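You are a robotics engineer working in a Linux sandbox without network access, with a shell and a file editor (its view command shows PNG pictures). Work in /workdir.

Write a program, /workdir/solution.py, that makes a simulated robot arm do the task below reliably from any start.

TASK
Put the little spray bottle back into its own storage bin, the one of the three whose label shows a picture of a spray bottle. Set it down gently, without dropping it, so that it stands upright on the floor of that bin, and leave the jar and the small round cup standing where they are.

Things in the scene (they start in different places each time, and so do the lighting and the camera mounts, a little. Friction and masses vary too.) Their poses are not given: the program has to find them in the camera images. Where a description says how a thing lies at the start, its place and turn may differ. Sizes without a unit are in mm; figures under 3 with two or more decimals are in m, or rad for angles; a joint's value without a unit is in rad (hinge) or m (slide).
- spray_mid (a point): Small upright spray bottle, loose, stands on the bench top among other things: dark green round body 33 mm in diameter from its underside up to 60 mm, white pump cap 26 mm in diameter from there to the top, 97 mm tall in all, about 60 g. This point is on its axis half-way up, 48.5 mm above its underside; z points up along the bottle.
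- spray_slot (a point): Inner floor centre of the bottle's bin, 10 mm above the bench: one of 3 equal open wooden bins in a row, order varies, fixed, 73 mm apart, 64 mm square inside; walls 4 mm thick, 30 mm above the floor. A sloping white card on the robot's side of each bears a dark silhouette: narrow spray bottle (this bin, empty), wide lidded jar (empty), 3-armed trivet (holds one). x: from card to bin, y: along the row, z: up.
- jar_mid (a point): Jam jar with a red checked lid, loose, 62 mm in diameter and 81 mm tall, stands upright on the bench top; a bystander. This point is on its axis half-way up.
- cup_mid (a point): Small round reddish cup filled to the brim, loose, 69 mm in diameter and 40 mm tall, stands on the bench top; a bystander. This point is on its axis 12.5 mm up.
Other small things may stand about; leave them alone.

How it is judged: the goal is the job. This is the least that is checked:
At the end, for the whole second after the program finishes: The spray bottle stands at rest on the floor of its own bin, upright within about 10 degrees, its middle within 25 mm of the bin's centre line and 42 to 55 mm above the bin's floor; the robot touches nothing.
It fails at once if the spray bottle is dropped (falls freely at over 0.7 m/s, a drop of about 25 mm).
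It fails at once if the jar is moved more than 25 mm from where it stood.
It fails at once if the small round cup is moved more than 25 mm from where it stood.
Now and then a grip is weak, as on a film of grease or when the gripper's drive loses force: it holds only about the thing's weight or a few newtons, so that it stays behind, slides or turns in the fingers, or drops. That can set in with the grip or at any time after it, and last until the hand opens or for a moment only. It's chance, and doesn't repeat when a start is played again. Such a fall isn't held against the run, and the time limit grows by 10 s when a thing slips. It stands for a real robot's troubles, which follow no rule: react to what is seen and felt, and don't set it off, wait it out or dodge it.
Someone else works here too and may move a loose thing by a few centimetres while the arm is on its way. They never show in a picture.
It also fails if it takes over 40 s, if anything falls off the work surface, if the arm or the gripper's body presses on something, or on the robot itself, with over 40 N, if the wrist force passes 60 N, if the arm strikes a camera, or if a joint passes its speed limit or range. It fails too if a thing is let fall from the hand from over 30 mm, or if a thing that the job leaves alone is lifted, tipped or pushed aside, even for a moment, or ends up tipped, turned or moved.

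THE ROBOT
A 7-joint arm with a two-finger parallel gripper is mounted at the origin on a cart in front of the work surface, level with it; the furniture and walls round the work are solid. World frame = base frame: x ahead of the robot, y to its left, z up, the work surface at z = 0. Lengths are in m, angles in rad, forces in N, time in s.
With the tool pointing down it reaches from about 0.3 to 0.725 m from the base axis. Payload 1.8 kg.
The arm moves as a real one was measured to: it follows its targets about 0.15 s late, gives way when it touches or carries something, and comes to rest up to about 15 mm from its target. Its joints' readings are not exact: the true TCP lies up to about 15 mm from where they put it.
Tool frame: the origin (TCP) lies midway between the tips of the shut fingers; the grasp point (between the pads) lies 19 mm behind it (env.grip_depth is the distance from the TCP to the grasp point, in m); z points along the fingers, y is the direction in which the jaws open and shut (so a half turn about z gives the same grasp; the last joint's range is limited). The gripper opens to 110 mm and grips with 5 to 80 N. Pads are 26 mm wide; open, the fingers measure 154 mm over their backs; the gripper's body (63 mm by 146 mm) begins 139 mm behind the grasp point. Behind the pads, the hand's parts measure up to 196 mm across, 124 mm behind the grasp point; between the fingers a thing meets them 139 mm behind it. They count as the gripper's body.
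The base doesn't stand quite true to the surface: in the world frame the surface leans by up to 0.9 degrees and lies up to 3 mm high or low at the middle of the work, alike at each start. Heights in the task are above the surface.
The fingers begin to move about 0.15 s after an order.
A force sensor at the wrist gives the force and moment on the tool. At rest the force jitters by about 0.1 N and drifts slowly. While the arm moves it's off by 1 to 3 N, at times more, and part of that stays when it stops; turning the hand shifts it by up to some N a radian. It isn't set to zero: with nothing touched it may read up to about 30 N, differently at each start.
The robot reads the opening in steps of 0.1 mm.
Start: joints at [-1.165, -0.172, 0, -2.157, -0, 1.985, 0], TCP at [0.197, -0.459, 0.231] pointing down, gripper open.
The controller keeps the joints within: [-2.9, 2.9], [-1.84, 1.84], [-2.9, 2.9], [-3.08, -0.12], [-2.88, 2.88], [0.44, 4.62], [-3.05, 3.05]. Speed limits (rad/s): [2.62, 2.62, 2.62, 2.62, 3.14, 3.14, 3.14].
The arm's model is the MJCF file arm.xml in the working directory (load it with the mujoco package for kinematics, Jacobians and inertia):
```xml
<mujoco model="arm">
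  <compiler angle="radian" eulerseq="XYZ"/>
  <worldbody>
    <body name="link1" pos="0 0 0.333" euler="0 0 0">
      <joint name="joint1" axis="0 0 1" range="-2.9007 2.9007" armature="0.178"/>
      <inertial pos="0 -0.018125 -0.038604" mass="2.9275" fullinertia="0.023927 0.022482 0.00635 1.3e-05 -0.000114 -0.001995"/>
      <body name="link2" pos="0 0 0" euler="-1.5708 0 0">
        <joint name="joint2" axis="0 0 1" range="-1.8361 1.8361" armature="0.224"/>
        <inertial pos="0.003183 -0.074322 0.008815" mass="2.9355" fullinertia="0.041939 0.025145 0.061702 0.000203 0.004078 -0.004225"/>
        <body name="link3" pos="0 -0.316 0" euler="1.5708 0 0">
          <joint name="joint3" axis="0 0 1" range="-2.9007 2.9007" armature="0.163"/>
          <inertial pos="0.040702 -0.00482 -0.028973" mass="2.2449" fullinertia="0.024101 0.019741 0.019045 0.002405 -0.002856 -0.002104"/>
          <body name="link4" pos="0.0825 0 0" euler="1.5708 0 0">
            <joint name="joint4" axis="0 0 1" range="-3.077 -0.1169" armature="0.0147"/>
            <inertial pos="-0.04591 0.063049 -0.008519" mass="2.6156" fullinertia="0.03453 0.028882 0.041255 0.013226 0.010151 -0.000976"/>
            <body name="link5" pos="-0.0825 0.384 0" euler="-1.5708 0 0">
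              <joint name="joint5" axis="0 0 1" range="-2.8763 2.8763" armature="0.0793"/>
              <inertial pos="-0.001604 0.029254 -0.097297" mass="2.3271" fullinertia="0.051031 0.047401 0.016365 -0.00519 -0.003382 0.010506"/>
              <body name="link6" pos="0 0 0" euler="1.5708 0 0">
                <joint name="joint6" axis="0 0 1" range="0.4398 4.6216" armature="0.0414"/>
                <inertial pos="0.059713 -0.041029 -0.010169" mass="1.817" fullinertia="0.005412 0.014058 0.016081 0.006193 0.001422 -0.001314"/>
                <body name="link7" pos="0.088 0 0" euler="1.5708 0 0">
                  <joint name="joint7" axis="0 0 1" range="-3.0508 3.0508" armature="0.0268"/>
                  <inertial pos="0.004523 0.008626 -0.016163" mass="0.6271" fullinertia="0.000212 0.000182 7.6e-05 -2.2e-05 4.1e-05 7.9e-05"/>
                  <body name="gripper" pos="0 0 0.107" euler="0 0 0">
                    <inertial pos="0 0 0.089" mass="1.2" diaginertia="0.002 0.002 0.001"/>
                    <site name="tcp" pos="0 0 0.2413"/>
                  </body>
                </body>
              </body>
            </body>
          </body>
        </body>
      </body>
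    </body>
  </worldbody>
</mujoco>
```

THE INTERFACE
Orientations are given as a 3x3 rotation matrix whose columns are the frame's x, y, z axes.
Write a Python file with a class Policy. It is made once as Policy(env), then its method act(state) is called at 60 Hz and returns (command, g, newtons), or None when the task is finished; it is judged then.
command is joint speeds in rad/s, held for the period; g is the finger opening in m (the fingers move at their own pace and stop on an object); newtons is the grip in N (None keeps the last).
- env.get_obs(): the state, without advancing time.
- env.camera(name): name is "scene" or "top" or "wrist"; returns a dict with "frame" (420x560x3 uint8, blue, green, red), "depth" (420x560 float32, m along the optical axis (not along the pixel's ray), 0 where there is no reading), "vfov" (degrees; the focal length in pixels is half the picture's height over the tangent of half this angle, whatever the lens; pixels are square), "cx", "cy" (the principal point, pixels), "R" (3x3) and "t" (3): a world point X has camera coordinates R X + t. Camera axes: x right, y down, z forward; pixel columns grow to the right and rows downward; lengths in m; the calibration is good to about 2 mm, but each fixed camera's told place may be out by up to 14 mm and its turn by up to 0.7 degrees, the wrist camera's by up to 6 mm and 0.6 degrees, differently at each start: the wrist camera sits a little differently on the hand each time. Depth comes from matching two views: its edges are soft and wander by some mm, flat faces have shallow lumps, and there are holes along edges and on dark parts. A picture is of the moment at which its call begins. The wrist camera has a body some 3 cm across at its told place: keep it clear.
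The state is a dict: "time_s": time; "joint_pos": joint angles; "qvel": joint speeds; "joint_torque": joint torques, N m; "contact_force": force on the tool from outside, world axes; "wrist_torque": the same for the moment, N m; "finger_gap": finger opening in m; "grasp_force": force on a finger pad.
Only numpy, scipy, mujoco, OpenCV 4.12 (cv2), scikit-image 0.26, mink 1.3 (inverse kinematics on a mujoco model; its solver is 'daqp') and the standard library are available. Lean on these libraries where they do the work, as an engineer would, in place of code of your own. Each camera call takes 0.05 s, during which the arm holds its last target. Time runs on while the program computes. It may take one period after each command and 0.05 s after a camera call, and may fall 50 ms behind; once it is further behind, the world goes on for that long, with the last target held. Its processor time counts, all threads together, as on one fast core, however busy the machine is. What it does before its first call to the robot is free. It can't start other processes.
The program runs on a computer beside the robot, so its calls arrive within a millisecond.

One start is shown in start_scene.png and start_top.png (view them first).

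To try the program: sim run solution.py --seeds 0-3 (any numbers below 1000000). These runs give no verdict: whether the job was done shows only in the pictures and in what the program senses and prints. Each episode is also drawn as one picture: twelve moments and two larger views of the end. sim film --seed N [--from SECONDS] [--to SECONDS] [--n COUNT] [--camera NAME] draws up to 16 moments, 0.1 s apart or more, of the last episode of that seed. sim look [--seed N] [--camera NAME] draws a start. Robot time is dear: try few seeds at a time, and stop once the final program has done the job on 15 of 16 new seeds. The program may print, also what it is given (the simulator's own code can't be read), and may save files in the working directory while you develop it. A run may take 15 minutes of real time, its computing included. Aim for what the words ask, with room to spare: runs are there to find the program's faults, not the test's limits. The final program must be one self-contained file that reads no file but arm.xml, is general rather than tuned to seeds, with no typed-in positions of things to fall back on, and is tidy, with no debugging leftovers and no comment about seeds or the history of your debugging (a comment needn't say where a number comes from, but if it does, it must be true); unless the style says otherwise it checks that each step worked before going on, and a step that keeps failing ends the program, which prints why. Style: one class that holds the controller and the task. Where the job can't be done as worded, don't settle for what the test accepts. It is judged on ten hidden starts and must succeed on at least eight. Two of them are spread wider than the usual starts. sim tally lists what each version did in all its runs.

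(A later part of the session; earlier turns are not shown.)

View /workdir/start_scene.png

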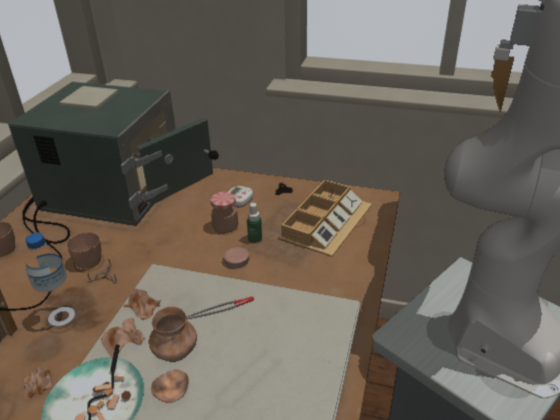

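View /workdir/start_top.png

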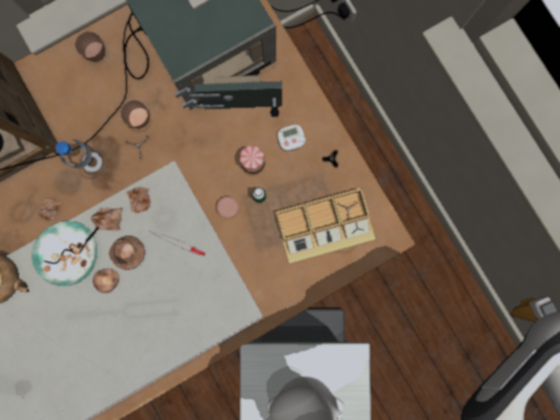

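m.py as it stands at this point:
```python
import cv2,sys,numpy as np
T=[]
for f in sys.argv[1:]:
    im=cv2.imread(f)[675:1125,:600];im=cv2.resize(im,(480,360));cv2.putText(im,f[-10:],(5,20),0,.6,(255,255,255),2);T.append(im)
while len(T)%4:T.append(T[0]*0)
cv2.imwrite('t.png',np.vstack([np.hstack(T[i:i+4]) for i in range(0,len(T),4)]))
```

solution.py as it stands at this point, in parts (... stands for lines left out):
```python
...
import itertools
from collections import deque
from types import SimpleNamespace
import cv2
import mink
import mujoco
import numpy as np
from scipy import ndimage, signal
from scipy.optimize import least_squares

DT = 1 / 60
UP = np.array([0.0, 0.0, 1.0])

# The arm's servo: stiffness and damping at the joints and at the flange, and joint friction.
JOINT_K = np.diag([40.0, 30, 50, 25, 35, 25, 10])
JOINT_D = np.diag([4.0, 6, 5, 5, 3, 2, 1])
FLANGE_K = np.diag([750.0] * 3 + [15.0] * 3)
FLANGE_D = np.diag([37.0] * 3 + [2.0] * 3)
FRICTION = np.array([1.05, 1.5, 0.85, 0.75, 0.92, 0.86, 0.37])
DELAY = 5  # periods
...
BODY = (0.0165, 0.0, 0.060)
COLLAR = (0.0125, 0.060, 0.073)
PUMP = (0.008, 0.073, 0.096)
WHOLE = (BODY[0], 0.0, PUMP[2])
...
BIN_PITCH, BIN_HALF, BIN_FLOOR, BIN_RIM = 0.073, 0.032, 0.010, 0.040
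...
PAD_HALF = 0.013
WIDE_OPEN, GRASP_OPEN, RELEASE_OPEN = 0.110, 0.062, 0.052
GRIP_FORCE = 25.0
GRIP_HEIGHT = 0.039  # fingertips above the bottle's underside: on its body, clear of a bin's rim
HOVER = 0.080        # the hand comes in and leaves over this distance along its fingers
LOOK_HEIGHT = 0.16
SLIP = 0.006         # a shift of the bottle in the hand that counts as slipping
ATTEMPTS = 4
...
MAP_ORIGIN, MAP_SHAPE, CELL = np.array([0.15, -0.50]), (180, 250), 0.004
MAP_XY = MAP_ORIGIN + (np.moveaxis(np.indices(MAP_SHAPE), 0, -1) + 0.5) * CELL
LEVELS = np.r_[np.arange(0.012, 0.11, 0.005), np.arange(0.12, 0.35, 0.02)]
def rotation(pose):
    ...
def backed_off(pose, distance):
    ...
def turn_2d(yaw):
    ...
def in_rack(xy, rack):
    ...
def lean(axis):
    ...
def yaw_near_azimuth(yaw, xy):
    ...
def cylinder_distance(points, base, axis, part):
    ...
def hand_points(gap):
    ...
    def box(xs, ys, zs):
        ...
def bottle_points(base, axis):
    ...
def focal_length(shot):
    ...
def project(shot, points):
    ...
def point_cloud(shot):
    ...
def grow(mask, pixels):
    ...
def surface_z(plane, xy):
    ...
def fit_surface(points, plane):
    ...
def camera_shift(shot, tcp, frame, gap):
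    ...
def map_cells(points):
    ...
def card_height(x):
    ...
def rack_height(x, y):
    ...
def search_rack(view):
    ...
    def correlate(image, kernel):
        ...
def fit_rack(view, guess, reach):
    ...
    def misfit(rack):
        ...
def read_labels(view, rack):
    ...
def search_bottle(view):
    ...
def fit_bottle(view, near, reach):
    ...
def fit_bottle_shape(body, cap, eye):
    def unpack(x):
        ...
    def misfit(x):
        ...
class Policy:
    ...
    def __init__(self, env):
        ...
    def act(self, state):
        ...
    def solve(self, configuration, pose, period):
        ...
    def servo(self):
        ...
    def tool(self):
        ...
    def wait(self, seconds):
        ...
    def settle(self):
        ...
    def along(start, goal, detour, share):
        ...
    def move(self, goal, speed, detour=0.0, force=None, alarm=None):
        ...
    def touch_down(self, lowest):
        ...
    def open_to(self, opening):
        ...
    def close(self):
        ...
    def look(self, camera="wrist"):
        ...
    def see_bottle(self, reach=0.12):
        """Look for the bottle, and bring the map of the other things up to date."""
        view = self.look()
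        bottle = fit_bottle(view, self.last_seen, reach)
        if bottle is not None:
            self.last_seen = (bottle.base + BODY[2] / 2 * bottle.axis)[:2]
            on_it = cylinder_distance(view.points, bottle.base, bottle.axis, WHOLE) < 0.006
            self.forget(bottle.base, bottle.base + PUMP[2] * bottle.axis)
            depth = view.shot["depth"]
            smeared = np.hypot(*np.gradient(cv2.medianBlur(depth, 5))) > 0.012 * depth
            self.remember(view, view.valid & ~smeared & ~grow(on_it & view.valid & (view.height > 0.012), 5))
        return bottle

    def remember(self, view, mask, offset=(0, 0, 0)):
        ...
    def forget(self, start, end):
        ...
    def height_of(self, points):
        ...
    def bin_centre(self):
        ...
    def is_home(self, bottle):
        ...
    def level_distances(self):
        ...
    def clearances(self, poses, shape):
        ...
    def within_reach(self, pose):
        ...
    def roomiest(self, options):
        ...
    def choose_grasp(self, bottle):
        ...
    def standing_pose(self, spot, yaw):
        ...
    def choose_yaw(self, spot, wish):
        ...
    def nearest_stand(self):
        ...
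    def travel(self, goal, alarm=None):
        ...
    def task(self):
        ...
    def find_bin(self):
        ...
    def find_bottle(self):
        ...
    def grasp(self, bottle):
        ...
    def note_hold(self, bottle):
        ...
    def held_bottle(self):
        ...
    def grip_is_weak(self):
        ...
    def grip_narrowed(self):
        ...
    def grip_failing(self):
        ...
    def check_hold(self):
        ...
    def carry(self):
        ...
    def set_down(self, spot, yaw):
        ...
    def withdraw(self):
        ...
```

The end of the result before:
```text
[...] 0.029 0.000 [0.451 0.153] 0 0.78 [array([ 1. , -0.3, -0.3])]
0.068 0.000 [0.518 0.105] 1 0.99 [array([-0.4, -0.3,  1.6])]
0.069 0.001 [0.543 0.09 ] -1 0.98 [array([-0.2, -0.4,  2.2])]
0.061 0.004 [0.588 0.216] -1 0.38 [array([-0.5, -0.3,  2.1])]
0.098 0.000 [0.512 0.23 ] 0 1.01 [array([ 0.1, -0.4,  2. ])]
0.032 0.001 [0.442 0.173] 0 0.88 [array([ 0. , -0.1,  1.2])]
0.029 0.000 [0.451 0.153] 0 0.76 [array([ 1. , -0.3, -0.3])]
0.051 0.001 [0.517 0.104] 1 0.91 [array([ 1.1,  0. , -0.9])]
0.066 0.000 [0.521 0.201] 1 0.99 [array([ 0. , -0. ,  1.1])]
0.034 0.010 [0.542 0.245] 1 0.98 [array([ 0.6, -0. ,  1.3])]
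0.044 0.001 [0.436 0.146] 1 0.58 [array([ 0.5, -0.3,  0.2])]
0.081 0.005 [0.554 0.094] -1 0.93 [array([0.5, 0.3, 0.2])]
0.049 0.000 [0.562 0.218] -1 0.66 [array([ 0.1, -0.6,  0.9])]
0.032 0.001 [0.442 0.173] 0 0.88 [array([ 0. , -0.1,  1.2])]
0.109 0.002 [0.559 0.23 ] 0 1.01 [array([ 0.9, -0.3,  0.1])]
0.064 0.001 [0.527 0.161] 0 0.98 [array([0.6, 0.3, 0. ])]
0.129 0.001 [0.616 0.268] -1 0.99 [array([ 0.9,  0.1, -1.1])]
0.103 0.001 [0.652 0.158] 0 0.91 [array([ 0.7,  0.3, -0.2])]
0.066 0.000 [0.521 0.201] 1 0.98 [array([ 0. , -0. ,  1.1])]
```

```bash
cd /workdir; python3 - <<'E'
s=open('solution.py').read()
a='''            self.forget(bottle.base, bottle.base + PUMP[2] * bottle.axis)
'''
assert a in s
s=s.replace(a,"            if self.held is None:\n    "+a)
s=s.replace("UP = np.array([0.0, 0.0, 1.0])\n","")
open('solution.py','w').write(s)
E
grep -n "UP\b" solution.py; awk 'length>120' solution.py; sed -n '/^class Policy/,$p' solution.py
```

```text
class Policy:
    """The task is a generator that moves a reference pose; `act` makes the arm follow it."""

    def __init__(self, env):
        cv2.setNumThreads(1)
        self.env = env
        self.model = mujoco.MjModel.from_xml_path("arm.xml")
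        self.data = mujoco.MjData(self.model)
        self.reference = mink.Configuration(self.model)
        self.tool_task = mink.FrameTask("tcp", "site", 1.0, 0.5)
        self.posture_task = mink.PostureTask(self.model, [0, 0, 0.02, 0, 0, 0, 0])
        self.limits = [mink.ConfigurationLimit(self.model, min_distance_from_limits=0.08),
                       mink.VelocityLimit(self.model, {f"joint{i}": 1.8 for i in range(1, 8)})]

        self.state = env.get_obs()
        joints = np.array(self.state["joint_pos"])
        self.reference.update(joints)
        self.posture_task.set_target(joints)
        self.history = deque([joints] * (DELAY + 1), DELAY + 1)
        self.target = joints.copy()
        self.speed, self.integral, self.rubbing = np.zeros((3, 7))
        tcp, frame = self.tool()
        self.pose = np.r_[tcp, np.arctan2(frame[1, 0], frame[0, 0]), 0.0]
        self.opening = WIDE_OPEN

        self.shift = np.zeros(3)              # correction to the wrist camera's place
        self.plane = np.zeros(3)              # the bench, as last seen
        self.map = np.full(MAP_SHAPE, -1.0)   # heights of everything but the bottle
        self.furniture = self.map.copy()      # tall things, whose tops the wrist camera may not see
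        self.distances = None                 # per level, the way to the nearest thing that tall
        self.rack = self.slot = None
        self.last_seen = None                 # where to look for the bottle
        self.held = None                      # the bottle in the tool frame
        self.steps = self.task()

    # ------------------------------------------------------------ control

    def act(self, state):
        self.state = state
        try:
            next(self.steps)
        except StopIteration:
            return None
        except RuntimeError as trouble:
            print("Stopped:", trouble)
            return None
        return self.servo(), self.opening, GRIP_FORCE

    def solve(self, configuration, pose, period):
        self.tool_task.set_target(mink.SE3.from_rotation_and_translation(
            mink.SO3.from_matrix(rotation(pose)), pose[:3]))
        return mink.solve_ik(configuration, [self.tool_task, self.posture_task], period, "daqp", 1e-5,
                             limits=self.limits)

    def servo(self):
        """Joint speeds that lead the arm's soft servo by what drag, inertia and friction will take."""
        speed = self.solve(self.reference, self.pose, DT)
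        self.reference.integrate_inplace(speed, DT)
        self.history.append(self.reference.q.copy())
        error = self.history[0] - self.state["joint_pos"]

        self.data.qpos[:] = self.state["joint_pos"]
        mujoco.mj_forward(self.model, self.data)
        jacobian, inertial = np.zeros((6, 7)), np.zeros(7)
        mujoco.mj_jacBody(self.model, self.data, jacobian[:3], jacobian[3:], self.model.body("gripper").id)
        mujoco.mj_mulM(self.model, self.data, inertial, np.clip((speed - self.speed) / DT, -4, 4))
        self.speed = speed
        self.rubbing += 0.4 * (np.tanh((speed + 8 * error) / 0.03) - self.rubbing)
        self.integral = np.clip(self.integral + 1.5 * DT * error, -0.02, 0.02)
        torque = (JOINT_D + jacobian.T @ FLANGE_D @ jacobian) @ speed + inertial + 0.9 * FRICTION * self.rubbing
        lead = np.linalg.solve(JOINT_K + jacobian.T @ FLANGE_K @ jacobian, torque)
        command = np.clip((self.reference.q + lead + 0.5 * error + self.integral - self.target) / DT, -2, 2)
        self.target += command * DT
        return command

    def tool(self):
        self.data.qpos[:] = self.state["joint_pos"]
        mujoco.mj_kinematics(self.model, self.data)
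        site = self.data.site("tcp")
        return site.xpos.copy(), site.xmat.reshape(3, 3).copy()

    def wait(self, seconds):
        for _ in range(round(seconds / DT)):
            yield

    def settle(self):
        yield from self.wait(0.15)
        for _ in range(30):
            if np.linalg.norm(self.tool()[0] - self.pose[:3]) < 0.0015:
                break
            yield

    @staticmethod
    def along(start, goal, detour, share):
        """A pose on the way from start to goal; the way bows sideways by `detour`."""
        step = goal - start
        side = np.array([-step[1], step[0], 0, 0, 0]) / (np.hypot(*step[:2]) + 1e-9)
        return start + share * step + 4 * share * (1 - share) * detour * side

    def move(self, goal, speed, detour=0.0, force=None, alarm=None):
        """Minimum-jerk move at up to `speed`. False if it was cut short by a force or the alarm."""
        start, rest = self.pose.copy(), np.array(self.state["contact_force"])
        step = abs(goal - start)
        length = np.hypot(np.linalg.norm(step[:3]), 2.5 * detour)
        if length < 0.0005 and step[3:].max() < 0.005:
            return True
        duration = max(0.3, 1.9 * length / speed, 2.6 * np.sqrt(length), 1.3 * step[3], 2.2 * step[4])
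        phase, pace, braking = 0.0, 1.0, False
        while phase < 1 and pace > 0:
            if force and np.linalg.norm(self.state["contact_force"] - rest) > force:
                return False
            braking = braking or bool(alarm and alarm())
            pace -= braking * DT / 0.15
            phase = min(1.0, phase + max(pace, 0) * DT / duration)
            self.pose = self.along(start, goal, detour, phase ** 3 * (10 - 15 * phase + 6 * phase ** 2))
            yield
        return not braking

    def touch_down(self, lowest):
        """Creep down until something is felt or the TCP is at height `lowest`, then ease off."""
        forces = deque([self.state["contact_force"][2]] * 30, 30)
        while self.pose[2] > lowest and np.mean(list(forces)[-2:]) - np.median(forces) < 1.8:
            self.pose[2] -= 0.012 * DT
            yield
            forces.append(self.state["contact_force"][2])
        yield from self.move(np.r_[self.pose[:2], self.tool()[0][2], self.pose[3:]], 0.05)

    def open_to(self, opening):
        self.opening = opening
        for _ in range(90):
            if abs(self.state["finger_gap"] - opening) < 0.002:
                return
            yield
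        raise RuntimeError("the fingers do not open")

    def close(self):
        """Shut the fingers slowly. True if they came to rest on something as wide as the bottle."""
        gaps = deque([1.0] * 8, 8)
        for _ in range(150):
            self.opening = max(0.0, self.opening - (0.06 if self.opening > 0.028 else 0.5) * DT)
            yield
            gaps.append(self.state["finger_gap"])
            if self.opening == 0 and np.ptp(gaps) < 0.0003:
                break
        return 0.014 < self.state["finger_gap"] < 0.038

    # ------------------------------------------------------------ seeing

    def look(self, camera="wrist"):
        self.state = self.env.get_obs()
        tcp, frame = self.tool()
        shot = dict(self.env.camera(camera))
        if camera == "wrist":
            shot["t"] = shot["t"] - shot["R"] @ frame @ self.shift
        points, valid = point_cloud(shot)
        if camera == "wrist":
            x, y, z = np.moveaxis((points - tcp) @ frame, -1, 0)
            fingers = (abs(y) > self.state["finger_gap"] / 2 - 0.003) & (abs(x) < 0.025) & (z < 0.004)
            valid &= ~grow(valid & (fingers | (z < -0.12)), 4)
        plane = fit_surface(points[valid], self.plane)
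        if camera == "wrist":
            self.plane = plane
        return SimpleNamespace(shot=shot, points=points, valid=valid, plane=plane, tcp=tcp, frame=frame,
                               height=points[..., 2] - surface_z(plane, points), eye=-shot["R"].T @ shot["t"])

    def see_bottle(self, reach=0.12):
        """Look for the bottle, and bring the map of the other things up to date."""
        view = self.look()
        bottle = fit_bottle(view, self.last_seen, reach)
        if bottle is not None:
            self.last_seen = (bottle.base + BODY[2] / 2 * bottle.axis)[:2]
            on_it = cylinder_distance(view.points, bottle.base, bottle.axis, WHOLE) < 0.006
            if self.held is None:
                self.forget(bottle.base, bottle.base + PUMP[2] * bottle.axis)
            depth = view.shot["depth"]
            smeared = np.hypot(*np.gradient(cv2.medianBlur(depth, 5))) > 0.012 * depth
            self.remember(view, view.valid & ~smeared & ~grow(on_it & view.valid & (view.height > 0.012), 5))
        return bottle

    def remember(self, view, mask, offset=(0, 0, 0)):
        heights = np.full(MAP_SHAPE, -1.0)
        np.maximum.at(heights, map_cells(view.points[mask] + offset), view.height[mask])
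        self.map = np.where(heights > -0.02, heights, self.map)
        self.distances = None

    def forget(self, start, end):
        for point in np.linspace(start, end, 5):
            self.map[np.linalg.norm(MAP_XY - point[:2], axis=-1) < 0.026] = 0

    def height_of(self, points):
        return points[..., 2] - surface_z(self.plane, points)

    def bin_centre(self):
        return self.rack[:2] + turn_2d(self.rack[2]) @ [0, self.slot * BIN_PITCH]

    def is_home(self, bottle):
        return (lean(bottle.axis) < 0.13 and abs(self.height_of(bottle.base) - BIN_FLOOR) < 0.006
                and np.linalg.norm(bottle.base[:2] - self.bin_centre()) < 0.021)

    # ------------------------------------------------------------ planning

    def level_distances(self):
        if self.distances is None:
            x, y = np.moveaxis(in_rack(MAP_XY, self.rack), -1, 0)
            heights = ndimage.median_filter(np.maximum(self.map, self.furniture), 3)
            # A low thing may be the cup, which is given as taller than it looks.
            heights = np.where(heights > LEVELS[0], np.maximum(heights, 0.04), heights)
            on_rack = (x > -0.08) & (x < 0.042) & (abs(y) < 0.115)
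            heights = np.where(on_rack, rack_height(x, y) * (abs(y) < 0.11), heights)
            self.distances = CELL * np.dstack([
                cv2.distanceTransform(np.uint8(heights <= level), cv2.DIST_L2, 5).clip(0.5, 1e3) - 0.5
                for level in LEVELS[:-1]])
        return self.distances

    def clearances(self, poses, shape):
        """For each point of the shape, the least distance to the things on the bench."""
        points = np.array([pose[:3] + shape @ rotation(pose).T for pose in poses])
        above = np.float32(np.maximum(self.height_of(points)[..., None] - LEVELS[1:], 0))
        return np.sqrt((self.level_distances()[map_cells(points)] ** 2 + above ** 2).min((0, 2)))

    def within_reach(self, pose):
        """Whether the joints can follow the hand from here to above the pose, and in to it."""
        trial = mink.Configuration(self.model, self.reference.q)
        hover = backed_off(pose, HOVER)
        for step in np.vstack([np.linspace(self.pose, hover, 14), np.linspace(hover, pose, 4)]):
            trial.integrate_inplace(self.solve(trial, step, 0.15), 0.15)
            miss = self.tool_task.compute_error(trial)
            if np.linalg.norm(miss[:3]) > 0.015 or np.linalg.norm(miss[3:]) > 0.06:
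                return False
        return np.linalg.norm(miss) < 0.004 and np.hypot(*backed_off(hover, 0.35)[:2]) > 0.22

    def roomiest(self, options):
        """Of (pose, opening, extra cost), the one whose way in keeps best clear of everything."""
        ranked = []
        shapes = {opening: hand_points(opening) for opening in {option[1] for option in options}}
        for pose, opening, cost in options:
            room = self.clearances([pose, backed_off(pose, HOVER / 2)], shapes[opening])
            cost += 2 * np.sum(np.maximum(1 - room / 0.03, 0) ** 4) + 100 * max(0.03 - room.min(), 0)
            if room.min() > 0.001 and abs(pose[3] - np.arctan2(pose[1], pose[0])) < 2.9:
                ranked.append((cost, pose, opening))
        for _, pose, opening in sorted(ranked, key=lambda option: option[0]):
            if self.within_reach(pose):
                return pose, opening
        raise RuntimeError("the hand has no room there, or cannot reach")

    def choose_grasp(self, bottle):
        options = []
        if lean(bottle.axis) < 0.15:
            tcp = bottle.base + GRIP_HEIGHT * bottle.axis
            turns = np.radians(np.arange(-180, 180, 15))
            for tilt, opening, turn in itertools.product((0, 0.2, -0.2), (GRASP_OPEN, 0.050), turns):
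                yaw = yaw_near_azimuth(self.pose[3] + turn, tcp)
                change = 0.4 * abs(yaw - self.pose[3]) + 1.0 * (bool(turn) or abs(tilt - self.pose[4]) > 0.1)
                options.append((np.r_[tcp, yaw, tilt], opening, change + 2 * (opening < GRASP_OPEN) + 15 * abs(tilt)))
            return self.roomiest(options)
        # A fallen bottle: tilt the hand part of the way now, and the other way to stand it up.
        heading = np.arctan2(bottle.axis[1], bottle.axis[0])
        grips = ((0.050, GRASP_OPEN, 0), (0.050, 0.048, 2), (0.080, 0.044, 5))  # where, opening, cost
        for sign, share, (where, opening, cost) in itertools.product((1, -1), (0.3, 0.4, 0.5, 0.6, 0.7), grips):
            grip = bottle.base + where * bottle.axis
            yaw = yaw_near_azimuth(heading + (sign < 0) * np.pi, grip)
            pose = np.r_[grip, yaw, -sign * share * lean(bottle.axis)]
            lowest = self.height_of(grip) - PAD_HALF * abs(np.sin(pose[4])) - 0.004
            pose = backed_off(pose, -min(0.012, lowest / max(np.cos(pose[4]), 0.1)))
            options.append((pose, opening, cost + 5 * abs(share - 0.5) + 0.4 * abs(yaw - self.pose[3])))
        return self.roomiest(options)

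    def standing_pose(self, spot, yaw):
        """The hand's pose when the held bottle stands upright at `spot` (x, y, height)."""
        tilt = np.arctan2(self.held.axis[0], -self.held.axis[2])
        pose = np.r_[spot[:2], spot[2] + surface_z(self.plane, spot), yaw, tilt * (abs(tilt) > 0.06)]
        pose[:3] -= rotation(pose) @ self.held.base
        return pose

    def choose_yaw(self, spot, wish):
        yaws = yaw_near_azimuth(wish + np.radians(np.arange(-180, 180, 15)), spot)
        over_rim = [0, 0, 0.010 * (spot[2] > 0), 0, 0]  # so that the bin's own rim does not decide
        options = [(self.standing_pose(spot, yaw) + over_rim, RELEASE_OPEN, abs(yaw - wish)) for yaw in yaws]
        return self.roomiest(options)[0][3]

    def nearest_stand(self):
        """The closest place to put the bottle down: its bin, or a free piece of the bench."""
        home = np.r_[self.bin_centre(), BIN_FLOOR]
        x, y = np.moveaxis(in_rack(MAP_XY, self.rack), -1, 0)
        free = ndimage.binary_erosion(self.map > -0.02, iterations=8) & (self.level_distances()[..., 0] > 0.03)
        free &= (x < -0.12) | (x > 0.06) | (abs(y) > 0.135)
        spots = np.vstack([np.c_[MAP_XY[free], np.zeros(free.sum())], home])
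        ways = np.linalg.norm(spots[:, :2] - self.last_seen, axis=1) - 0.03 * (spots[:, 2] > 0)
        return spots[ways.argmin()]

    def travel(self, goal, alarm=None):
        """Up, across and down to the goal, on the lowest way that keeps clear."""
        start = self.pose.copy()
        shape = hand_points(max(self.opening, self.state["finger_gap"]))
        margin, speed = 0.018, 0.45
        if self.held is not None:
            shape, margin, speed = np.vstack([shape, bottle_points(self.held.base, self.held.axis)]), 0.012, 0.22
        best = (-1.0, None)
        for z, detour in itertools.product(np.arange(max(start[2], goal[2]), 0.30, 0.02),
                                           (0, 0.03, -0.03, 0.06, -0.06)):
            ends = np.r_[start[:2], z, start[3:]], np.r_[goal[:2], z, goal[3:]]
            way = [self.along(*ends, detour, share) for share in np.linspace(0, 1, 15)]
            floor = min(self.height_of(pose[:3] + shape @ rotation(pose).T).min() for pose in way)
            room = min(self.clearances(way, shape).min(), floor)
            if room > best[0]:
                best = (room, (ends, detour))
            if room >= margin or (z > goal[2] + 0.1 and best[0] > 0.006):
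                break
        if best[0] < 0.003:
            raise RuntimeError("there is no free way for the hand")
        ends, detour = best[1]
        for waypoint, bow in ((ends[0], 0), (ends[1], detour), (goal, 0)):
            if not (yield from self.move(waypoint, speed, bow, alarm=alarm)):
                return False
        yield from self.settle()
        if np.linalg.norm(self.tool()[0] - goal[:3]) > 0.02:
            raise RuntimeError("the arm does not get to where it was sent")
        return True

    # ------------------------------------------------------------ the task

    def task(self):
        self.shift = camera_shift(self.env.camera("wrist"), *self.tool(), self.state["finger_gap"])
        yield from self.find_bin()
        for attempt in range(ATTEMPTS + 1):
            bottle = yield from self.find_bottle()
            if self.is_home(bottle):
                print("The bottle stands in its bin.")
                return
            if attempt == ATTEMPTS:
                raise RuntimeError(f"the bottle is not in its bin after {ATTEMPTS} tries")
            if (yield from self.grasp(bottle)):
                yield from self.carry()
            yield from self.withdraw()

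    def find_bin(self):
        top = self.look("top")
        top.valid &= np.linalg.norm(top.points[..., :2] - self.pose[:2], axis=-1) > 0.18  # the robot's hand
        rough, standing = search_rack(top), search_bottle(top)
        for back, aside in ((0.035, 0), (0.06, 0.04), (0.06, -0.04)):
            xy = rough[:2] + turn_2d(rough[2]) @ [-back, aside]
            yield from self.move(np.r_[xy, LOOK_HEIGHT + 0.01, rough[2], 0], 0.55)
            yield from self.settle()
            view = self.look()
            self.rack = fit_rack(view, rough, 0.04)
            if self.rack is not None:
                self.slot, lead = read_labels(view, self.rack)
                if lead > 0.25:
                    break
        else:
            raise RuntimeError("the bins' labels cannot be read")
        offset = np.r_[self.rack[:2] - rough[:2], 0]
        self.last_seen = standing + offset[:2]
        self.remember(top, top.valid, offset)
        self.forget(self.last_seen, self.last_seen)
        self.furniture = np.where(self.map > 0.11, self.map, -1.0)

    def find_bottle(self):
        """Look from where the hand is, then from above where the bottle was, then around there."""
        bottle = self.see_bottle()
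        for dx, dy, z in ((-0.04, 0, LOOK_HEIGHT), (-0.06, 0, 0.26), (-0.16, 0, 0.26), (-0.06, 0.12, 0.26),
                          (-0.06, -0.12, 0.26)):
            if bottle is not None:
                break
            yaw = np.arctan2(self.last_seen[1], self.last_seen[0])
            xy = self.last_seen + turn_2d(yaw) @ [dx, dy]
            self.opening = WIDE_OPEN
            xy *= np.clip(np.hypot(*xy), 0.32, 0.65) / np.hypot(*xy)
            yield from self.travel(np.r_[xy, z, yaw, 0])
            bottle = self.see_bottle(0.35)
        if bottle is None:
            raise RuntimeError("the bottle cannot be found")
        return bottle

    def grasp(self, bottle):
        """Line up over the bottle, come in, and grip. True if the bottle is then in the hand."""
        for _ in range(5):
            pose, opening = self.choose_grasp(bottle)
            hover = backed_off(pose, HOVER)
            if np.linalg.norm((hover - self.pose)[:3]) < 0.012 and abs(hover - self.pose)[3:].max() < 0.1:
                break
            self.opening = 0.085
            yield from self.travel(hover)
            bottle = yield from self.find_bottle()
        else:
            raise RuntimeError("the hand cannot be lined up with the bottle")
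        self.opening = opening
        yield from self.move(hover, 0.1)
        yield from self.open_to(opening)
        if not (yield from self.move(pose, 0.13, force=7)):
            print("The fingers met something on the way in.")
            return False
        yield from self.settle()

        seen = self.see_bottle()
        if seen is None:
            return False
        grip = (pose[:3] - bottle.base) @ bottle.axis
        moved = seen.base + grip * seen.axis - bottle.base - grip * bottle.axis
        moved -= (moved @ bottle.axis) * bottle.axis
        if np.linalg.norm(moved) > 0.010:
            print("The bottle is no longer between the fingers.")
            return False
        if np.linalg.norm(moved) > 0.002:
            yield from self.move(pose + np.r_[moved[:2], 0, 0, 0], 0.05)
        if not (yield from self.close()):
            print("The fingers did not shut on the bottle.")
            return False
        self.note_hold(seen)
        return self.check_hold() != "lost"

    def note_hold(self, bottle):
        """Keep the bottle's pose in the tool frame; the jaws centre it sideways."""
        tcp, frame = self.tool()
        axis = bottle.axis @ frame * [1, 0, 1]
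        self.held = SimpleNamespace(base=(bottle.base - tcp) @ frame * [1, 0, 1], axis=axis / np.linalg.norm(axis),
                                    gap=self.state["finger_gap"], weak=self.grip_is_weak())

    def held_bottle(self):
        tcp, frame = self.tool()
        return SimpleNamespace(base=tcp + frame @ self.held.base, axis=frame @ self.held.axis)

    def grip_is_weak(self):
        return self.state["grasp_force"] < GRIP_FORCE / 2

    def grip_narrowed(self):
        return self.state["finger_gap"] < self.held.gap - 0.003

    def grip_failing(self):
        return self.grip_narrowed() or (self.grip_is_weak() and not self.held.weak)

    def check_hold(self):
        """Measure the hold: "firm", "slipping" (weak, or moved since the last look) or "lost"."""
        before = self.held
        self.last_seen = self.pose[:2].copy()
        bottle = self.see_bottle() or self.held_bottle()
        away = cylinder_distance(self.tool()[0], bottle.base, bottle.axis, WHOLE)
        if self.state["finger_gap"] < 0.012 or away > 0.012:
            self.held = None
            return "lost"
        self.note_hold(bottle)
        return "slipping" if self.held.weak or np.linalg.norm(self.held.base - before.base) > SLIP else "firm"

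    def carry(self):
        """Take the bottle to its bin. If it slips, stand it at the nearest free place instead."""
        rested_at = self.held_bottle().base[2]
        yield from self.move(self.pose + [0, 0, 0.025, 0, 0], 0.1, alarm=self.grip_failing)
        yield from self.wait(0.15)
        hold = self.check_hold()
        if hold == "slipping":
            print("The grip gave way as the bottle was lifted.")
            lifted = np.clip(self.held_bottle().base[2] - rested_at, 0, 0.025)
            yield from self.move(self.pose - [0, 0, lifted, 0, 0], 0.05, force=3)
            return
        spot, wish = np.r_[self.bin_centre(), BIN_FLOOR], self.rack[2]
        for _ in range(6):
            if hold == "lost":
                print("The bottle slipped out of the hand.")
                return
            if hold == "slipping":
                print("The grip is giving way; putting the bottle down.")
                spot, wish = self.nearest_stand(), self.pose[3]
            in_bin = spot[2] > 0
            pose = self.standing_pose(spot, self.choose_yaw(spot, wish))
            if np.linalg.norm((pose - self.pose)[:2]) > 0.012 or abs(pose - self.pose)[3:].max() > 0.15:
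                lift = BIN_RIM - BIN_FLOOR + 0.016 if in_bin else 0.02
                arrived = yield from self.travel(pose + [0, 0, lift, 0, 0], self.grip_failing)
                if not arrived:
                    yield from self.wait(0.15)
                hold = self.check_hold()
                if not arrived or hold == "lost":
                    continue
            if in_bin:
                rack = fit_rack(self.look(), self.rack, 0.015)
                self.rack = self.rack if rack is None else rack
                spot[:2] = self.bin_centre()
            hold = yield from self.set_down(spot, pose[3])
            if hold == "standing":
                return
        raise RuntimeError("the bottle cannot be set down")

    def set_down(self, spot, yaw):
        """Lower the bottle until it is seen to be "standing"; otherwise say how the hold is."""
        pose = self.standing_pose(spot, yaw)
        yield from self.move(np.r_[pose[:2], self.pose[2], pose[3:]], 0.1)
        near = np.r_[pose[:2], min(self.pose[2], pose[2] + 0.007), pose[3:]]
        if (yield from self.move(near, 0.08, force=5, alarm=self.grip_narrowed)):
            yield from self.wait(0.1)
            yield from self.touch_down(pose[2] - 0.006)
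        else:
            yield from self.move(np.r_[self.pose[:2], self.tool()[0][2], self.pose[3:]], 0.05)
        hold = self.check_hold()
        if hold == "lost":
            return hold
        bottle = self.held_bottle()
        if self.height_of(bottle.base) < spot[2] + 0.004 and lean(bottle.axis) < 0.15:
            return "standing"
        if hold == "firm":  # it met something too soon: free it before the next try
            yield from self.move(self.pose + [0, 0, 0.010, 0, 0], 0.05)
            yield from self.settle()
        return hold

    def withdraw(self):
        """Open the hand and take it back along the fingers."""
        self.held = None
        yield from self.open_to(max(self.opening, RELEASE_OPEN))
        yield from self.move(backed_off(self.pose, HOVER), 0.18)
        self.opening = 0.085
        yield from self.settle()
```

```bash
cd /workdir; python3 - <<'E'
s=open('solution.py').read()
def rep(a,b):
    global s
    assert s.count(a)==1,a
    s=s.replace(a,b)
rep('''            lifted = np.clip(self.held_bottle().base[2] - rested_at, 0, 0.025)
            yield from self.move(self.pose - [0, 0, lifted, 0, 0], 0.05, force=3)
            return
''','''            yield from self.lower_to(self.pose[2] - np.clip(self.held_bottle().base[2] - rested_at, 0, 0.025))
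            return
''')
rep('''        near = np.r_[pose[:2], min(self.pose[2], pose[2] + 0.007), pose[3:]]
        if (yield from self.move(near, 0.08, force=5, alarm=self.grip_narrowed)):
            yield from self.wait(0.1)
            yield from self.touch_down(pose[2] - 0.006)
        else:
            yield from self.move(np.r_[self.pose[:2], self.tool()[0][2], self.pose[3:]], 0.05)
''','''        yield from self.lower_to(pose[2])
''')
i=s.index("    def touch_down");j=s.index("    def open_to")
s=s[:i]+'''    def lower_to(self, z):
        """Lower the held bottle to where it should touch, creep on until that is felt, and ease off."""
        near = np.r_[self.pose[:2], min(self.pose[2], z + 0.007), self.pose[3:]]
        if (yield from self.move(near, 0.08, force=5, alarm=self.grip_narrowed)):
            yield from self.wait(0.1)
            forces = deque([self.state["contact_force"][2]] * 30, 30)
            while self.pose[2] > z - 0.006 and np.mean(list(forces)[-2:]) - np.median(forces) < 1.8:
                self.pose[2] -= 0.012 * DT
                yield
                forces.append(self.state["contact_force"][2])
        yield from self.move(np.r_[self.pose[:2], self.tool()[0][2], self.pose[3:]], 0.05)

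'''+s[j:]
rep('''plane=plane, tcp=tcp, frame=frame,
                               height=points[..., 2] - surface_z(plane, points), eye=-shot["R"].T @ shot["t"])''','''plane=plane, eye=-shot["R"].T @ shot["t"],
                               height=points[..., 2] - surface_z(plane, points))''')
rep('''        if seen is None:
            return False''','''        if seen is None:
            print("The bottle is not to be seen between the fingers.")
            return False''')
open('solution.py','w').write(s)
E
sim run solution.py --seeds 100-107 | tee f1.txt | grep -v "printed\|drawn"
```

```text
seed 100: ran (16.64 s, 0.88 s of it while the program computed)
  peaks (forces smoothed over 0.04 s; joint_speed as a share of its limit): {'wrist_N': 3.84, 'joint_speed': 0.46}
    The bottle stands in its bin.
seed 101: ran (15.4 s, 1.08 s of it while the program computed)
  peaks (forces smoothed over 0.04 s; joint_speed as a share of its limit): {'wrist_N': 5.02, 'joint_speed': 0.44}
    The bottle stands in its bin.
seed 102: ran (16.72 s, 1.02 s of it while the program computed)
  peaks (forces smoothed over 0.04 s; joint_speed as a share of its limit): {'wrist_N': 4.83, 'joint_speed': 0.45}; upsets: ['spray was moved 26 mm at 2.1 s']
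    The bottle stands in its bin.
seed 103: ran (15.36 s, 0.92 s of it while the program computed)
  peaks (forces smoothed over 0.04 s; joint_speed as a share of its limit): {'wrist_N': 4.13, 'joint_speed': 0.52}; upsets: ['spray was moved 18 mm at 1.9 s']
    The bottle stands in its bin.
seed 104: ran (18.45 s, 1.2 s of it while the program computed)
  peaks (forces smoothed over 0.04 s; joint_speed as a share of its limit): {'wrist_N': 2.87, 'joint_speed': 0.48}
    The bottle stands in its bin.
seed 105: ran (17.26 s, 1.06 s of it while the program computed)
  peaks (forces smoothed over 0.04 s; joint_speed as a share of its limit): {'wrist_N': 4.18, 'joint_speed': 0.49}; upsets: ['spray was moved 29 mm at 3.4 s']
    The bottle stands in its bin.
seed 106: ran (16.9 s, 1.2 s of it while the program computed)
  peaks (forces smoothed over 0.04 s; joint_speed as a share of its limit): {'wrist_N': 4.46, 'joint_speed': 0.49}
    The bottle stands in its bin.
seed 107: ran (20.37 s, 0.92 s of it while the program computed)
  peaks (forces smoothed over 0.04 s; joint_speed as a share of its limit): {'wrist_N': 3.74, 'joint_speed': 0.46}
    The bottle stands in its bin.
8 run
```

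```bash
cd /workdir; sim run solution.py --seeds 108-115 | tee f2.txt | grep -v "printed\|drawn"; python3 m.py $(grep -ho "/workdir/pics/.*png" f1.txt f2.txt); sim tally
```

View /workdir/t.png

```text
seed 108: ran (17.27 s, 0.93 s of it while the program computed)
  peaks (forces smoothed over 0.04 s; joint_speed as a share of its limit): {'wrist_N': 2.18, 'joint_speed': 0.48}; upsets: ['spray was moved 27 mm at 3.4 s']
    The bottle stands in its bin.
seed 109: ran (17.56 s, 1.93 s of it while the program computed)
  peaks (forces smoothed over 0.04 s; joint_speed as a share of its limit): {'wrist_N': 2.14, 'joint_speed': 0.41}
    The bottle stands in its bin.
seed 110: ran (22.35 s, 1.47 s of it while the program computed)
  peaks (forces smoothed over 0.04 s; joint_speed as a share of its limit): {'wrist_N': 3.97, 'joint_speed': 0.45}
    The grip gave way as the bottle was lifted.
    The bottle stands in its bin.
seed 111: ran (16.21 s, 1.19 s of it while the program computed)
  peaks (forces smoothed over 0.04 s; joint_speed as a share of its limit): {'wrist_N': 4.91, 'joint_speed': 0.43}
    The bottle stands in its bin.
seed 112: ran (16.57 s, 0.44 s of it while the program computed)
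  peaks (forces smoothed over 0.04 s; joint_speed as a share of its limit): {'wrist_N': 2.77, 'joint_speed': 0.48}
    The bottle stands in its bin.
seed 113: ran (15.82 s, 0.88 s of it while the program computed)
  peaks (forces smoothed over 0.04 s; joint_speed as a share of its limit): {'wrist_N': 2.45, 'joint_speed': 0.39}
    The bottle stands in its bin.
seed 114: ran (16.01 s, 0.88 s of it while the program computed)
  peaks (forces smoothed over 0.04 s; joint_speed as a share of its limit): {'wrist_N': 5.22, 'joint_speed': 0.41}
    The bottle stands in its bin.
seed 115: ran (16.87 s, 0.82 s of it while the program computed)
  peaks (forces smoothed over 0.04 s; joint_speed as a share of its limit): {'wrist_N': 3.03, 'joint_speed': 0.38}
    The bottle stands in its bin.
8 run
version 1, grab.py: 8 runs, on seeds 0-7; peak wrist force 0 N, highest fall 0 mm, largest shift of a thing to be left alone 0 mm
version 2, explore.py: 4 runs, on seeds 3-6; peak wrist force 2 N, highest fall 0 mm, largest shift of a thing to be left alone 0 mm
version 3, ctl.py: 1 runs, on seeds 1; peak wrist force 50 N, highest fall 0 mm, largest shift of a thing to be left alone 0 mm
version 4, ctl.py: 1 runs, on seeds 1; peak wrist force 7 N, highest fall 0 mm, largest shift of a thing to be left alone 0 mm
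version 5, dev.py: 4 runs, on seeds 0-3; peak wrist force 5 N, highest fall 0 mm, largest shift of a thing to be left alone 0 mm
version 6, dev.py: 12 runs, on seeds 4-15; peak wrist force 6 N, highest fall 0 mm, largest shift of a thing to be left alone 0 mm
version 7, tip.py: 4 runs, on seeds 3,7,10,15; peak wrist force 19 N, highest fall 12 mm, largest shift of a thing to be left alone 13 mm
version 8, weak.py: 4 runs, on seeds 16-19; peak wrist force 5 N, highest fall 0 mm, largest shift of a thing to be left alone 0 mm
version 9, tip.py: 2 runs, on seeds 15,20; peak wrist force 6 N, highest fall 11 mm, largest shift of a thing to be left alone 0 mm
version 10, solution.py as it stands: 16 runs, on seeds 100-115; peak wrist force 5 N, highest fall 0 mm, largest shift of a thing to be left alone 0 mm
```

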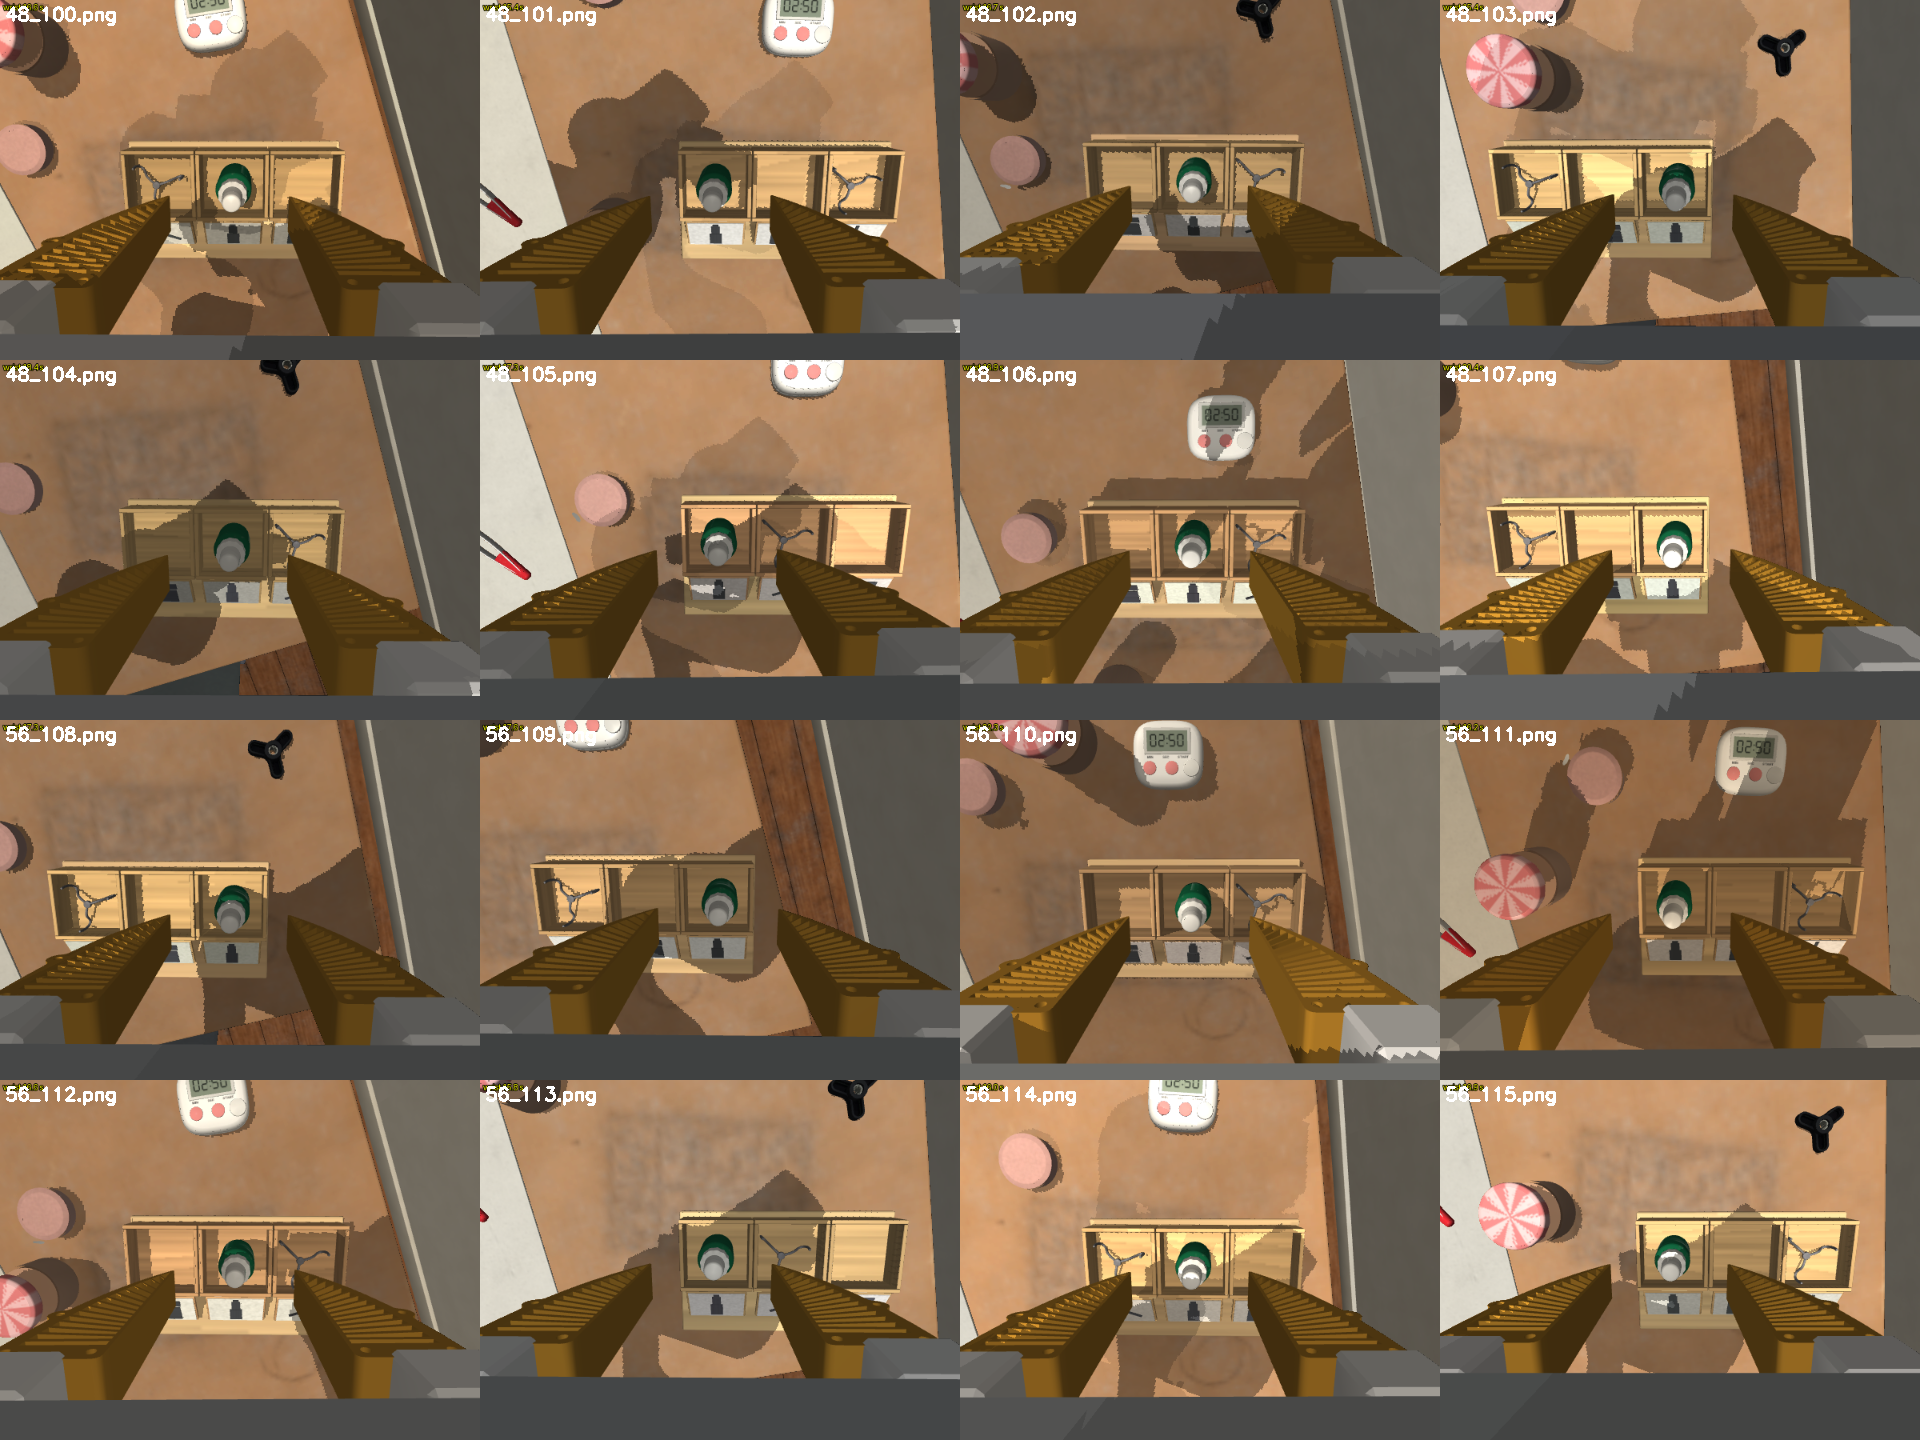

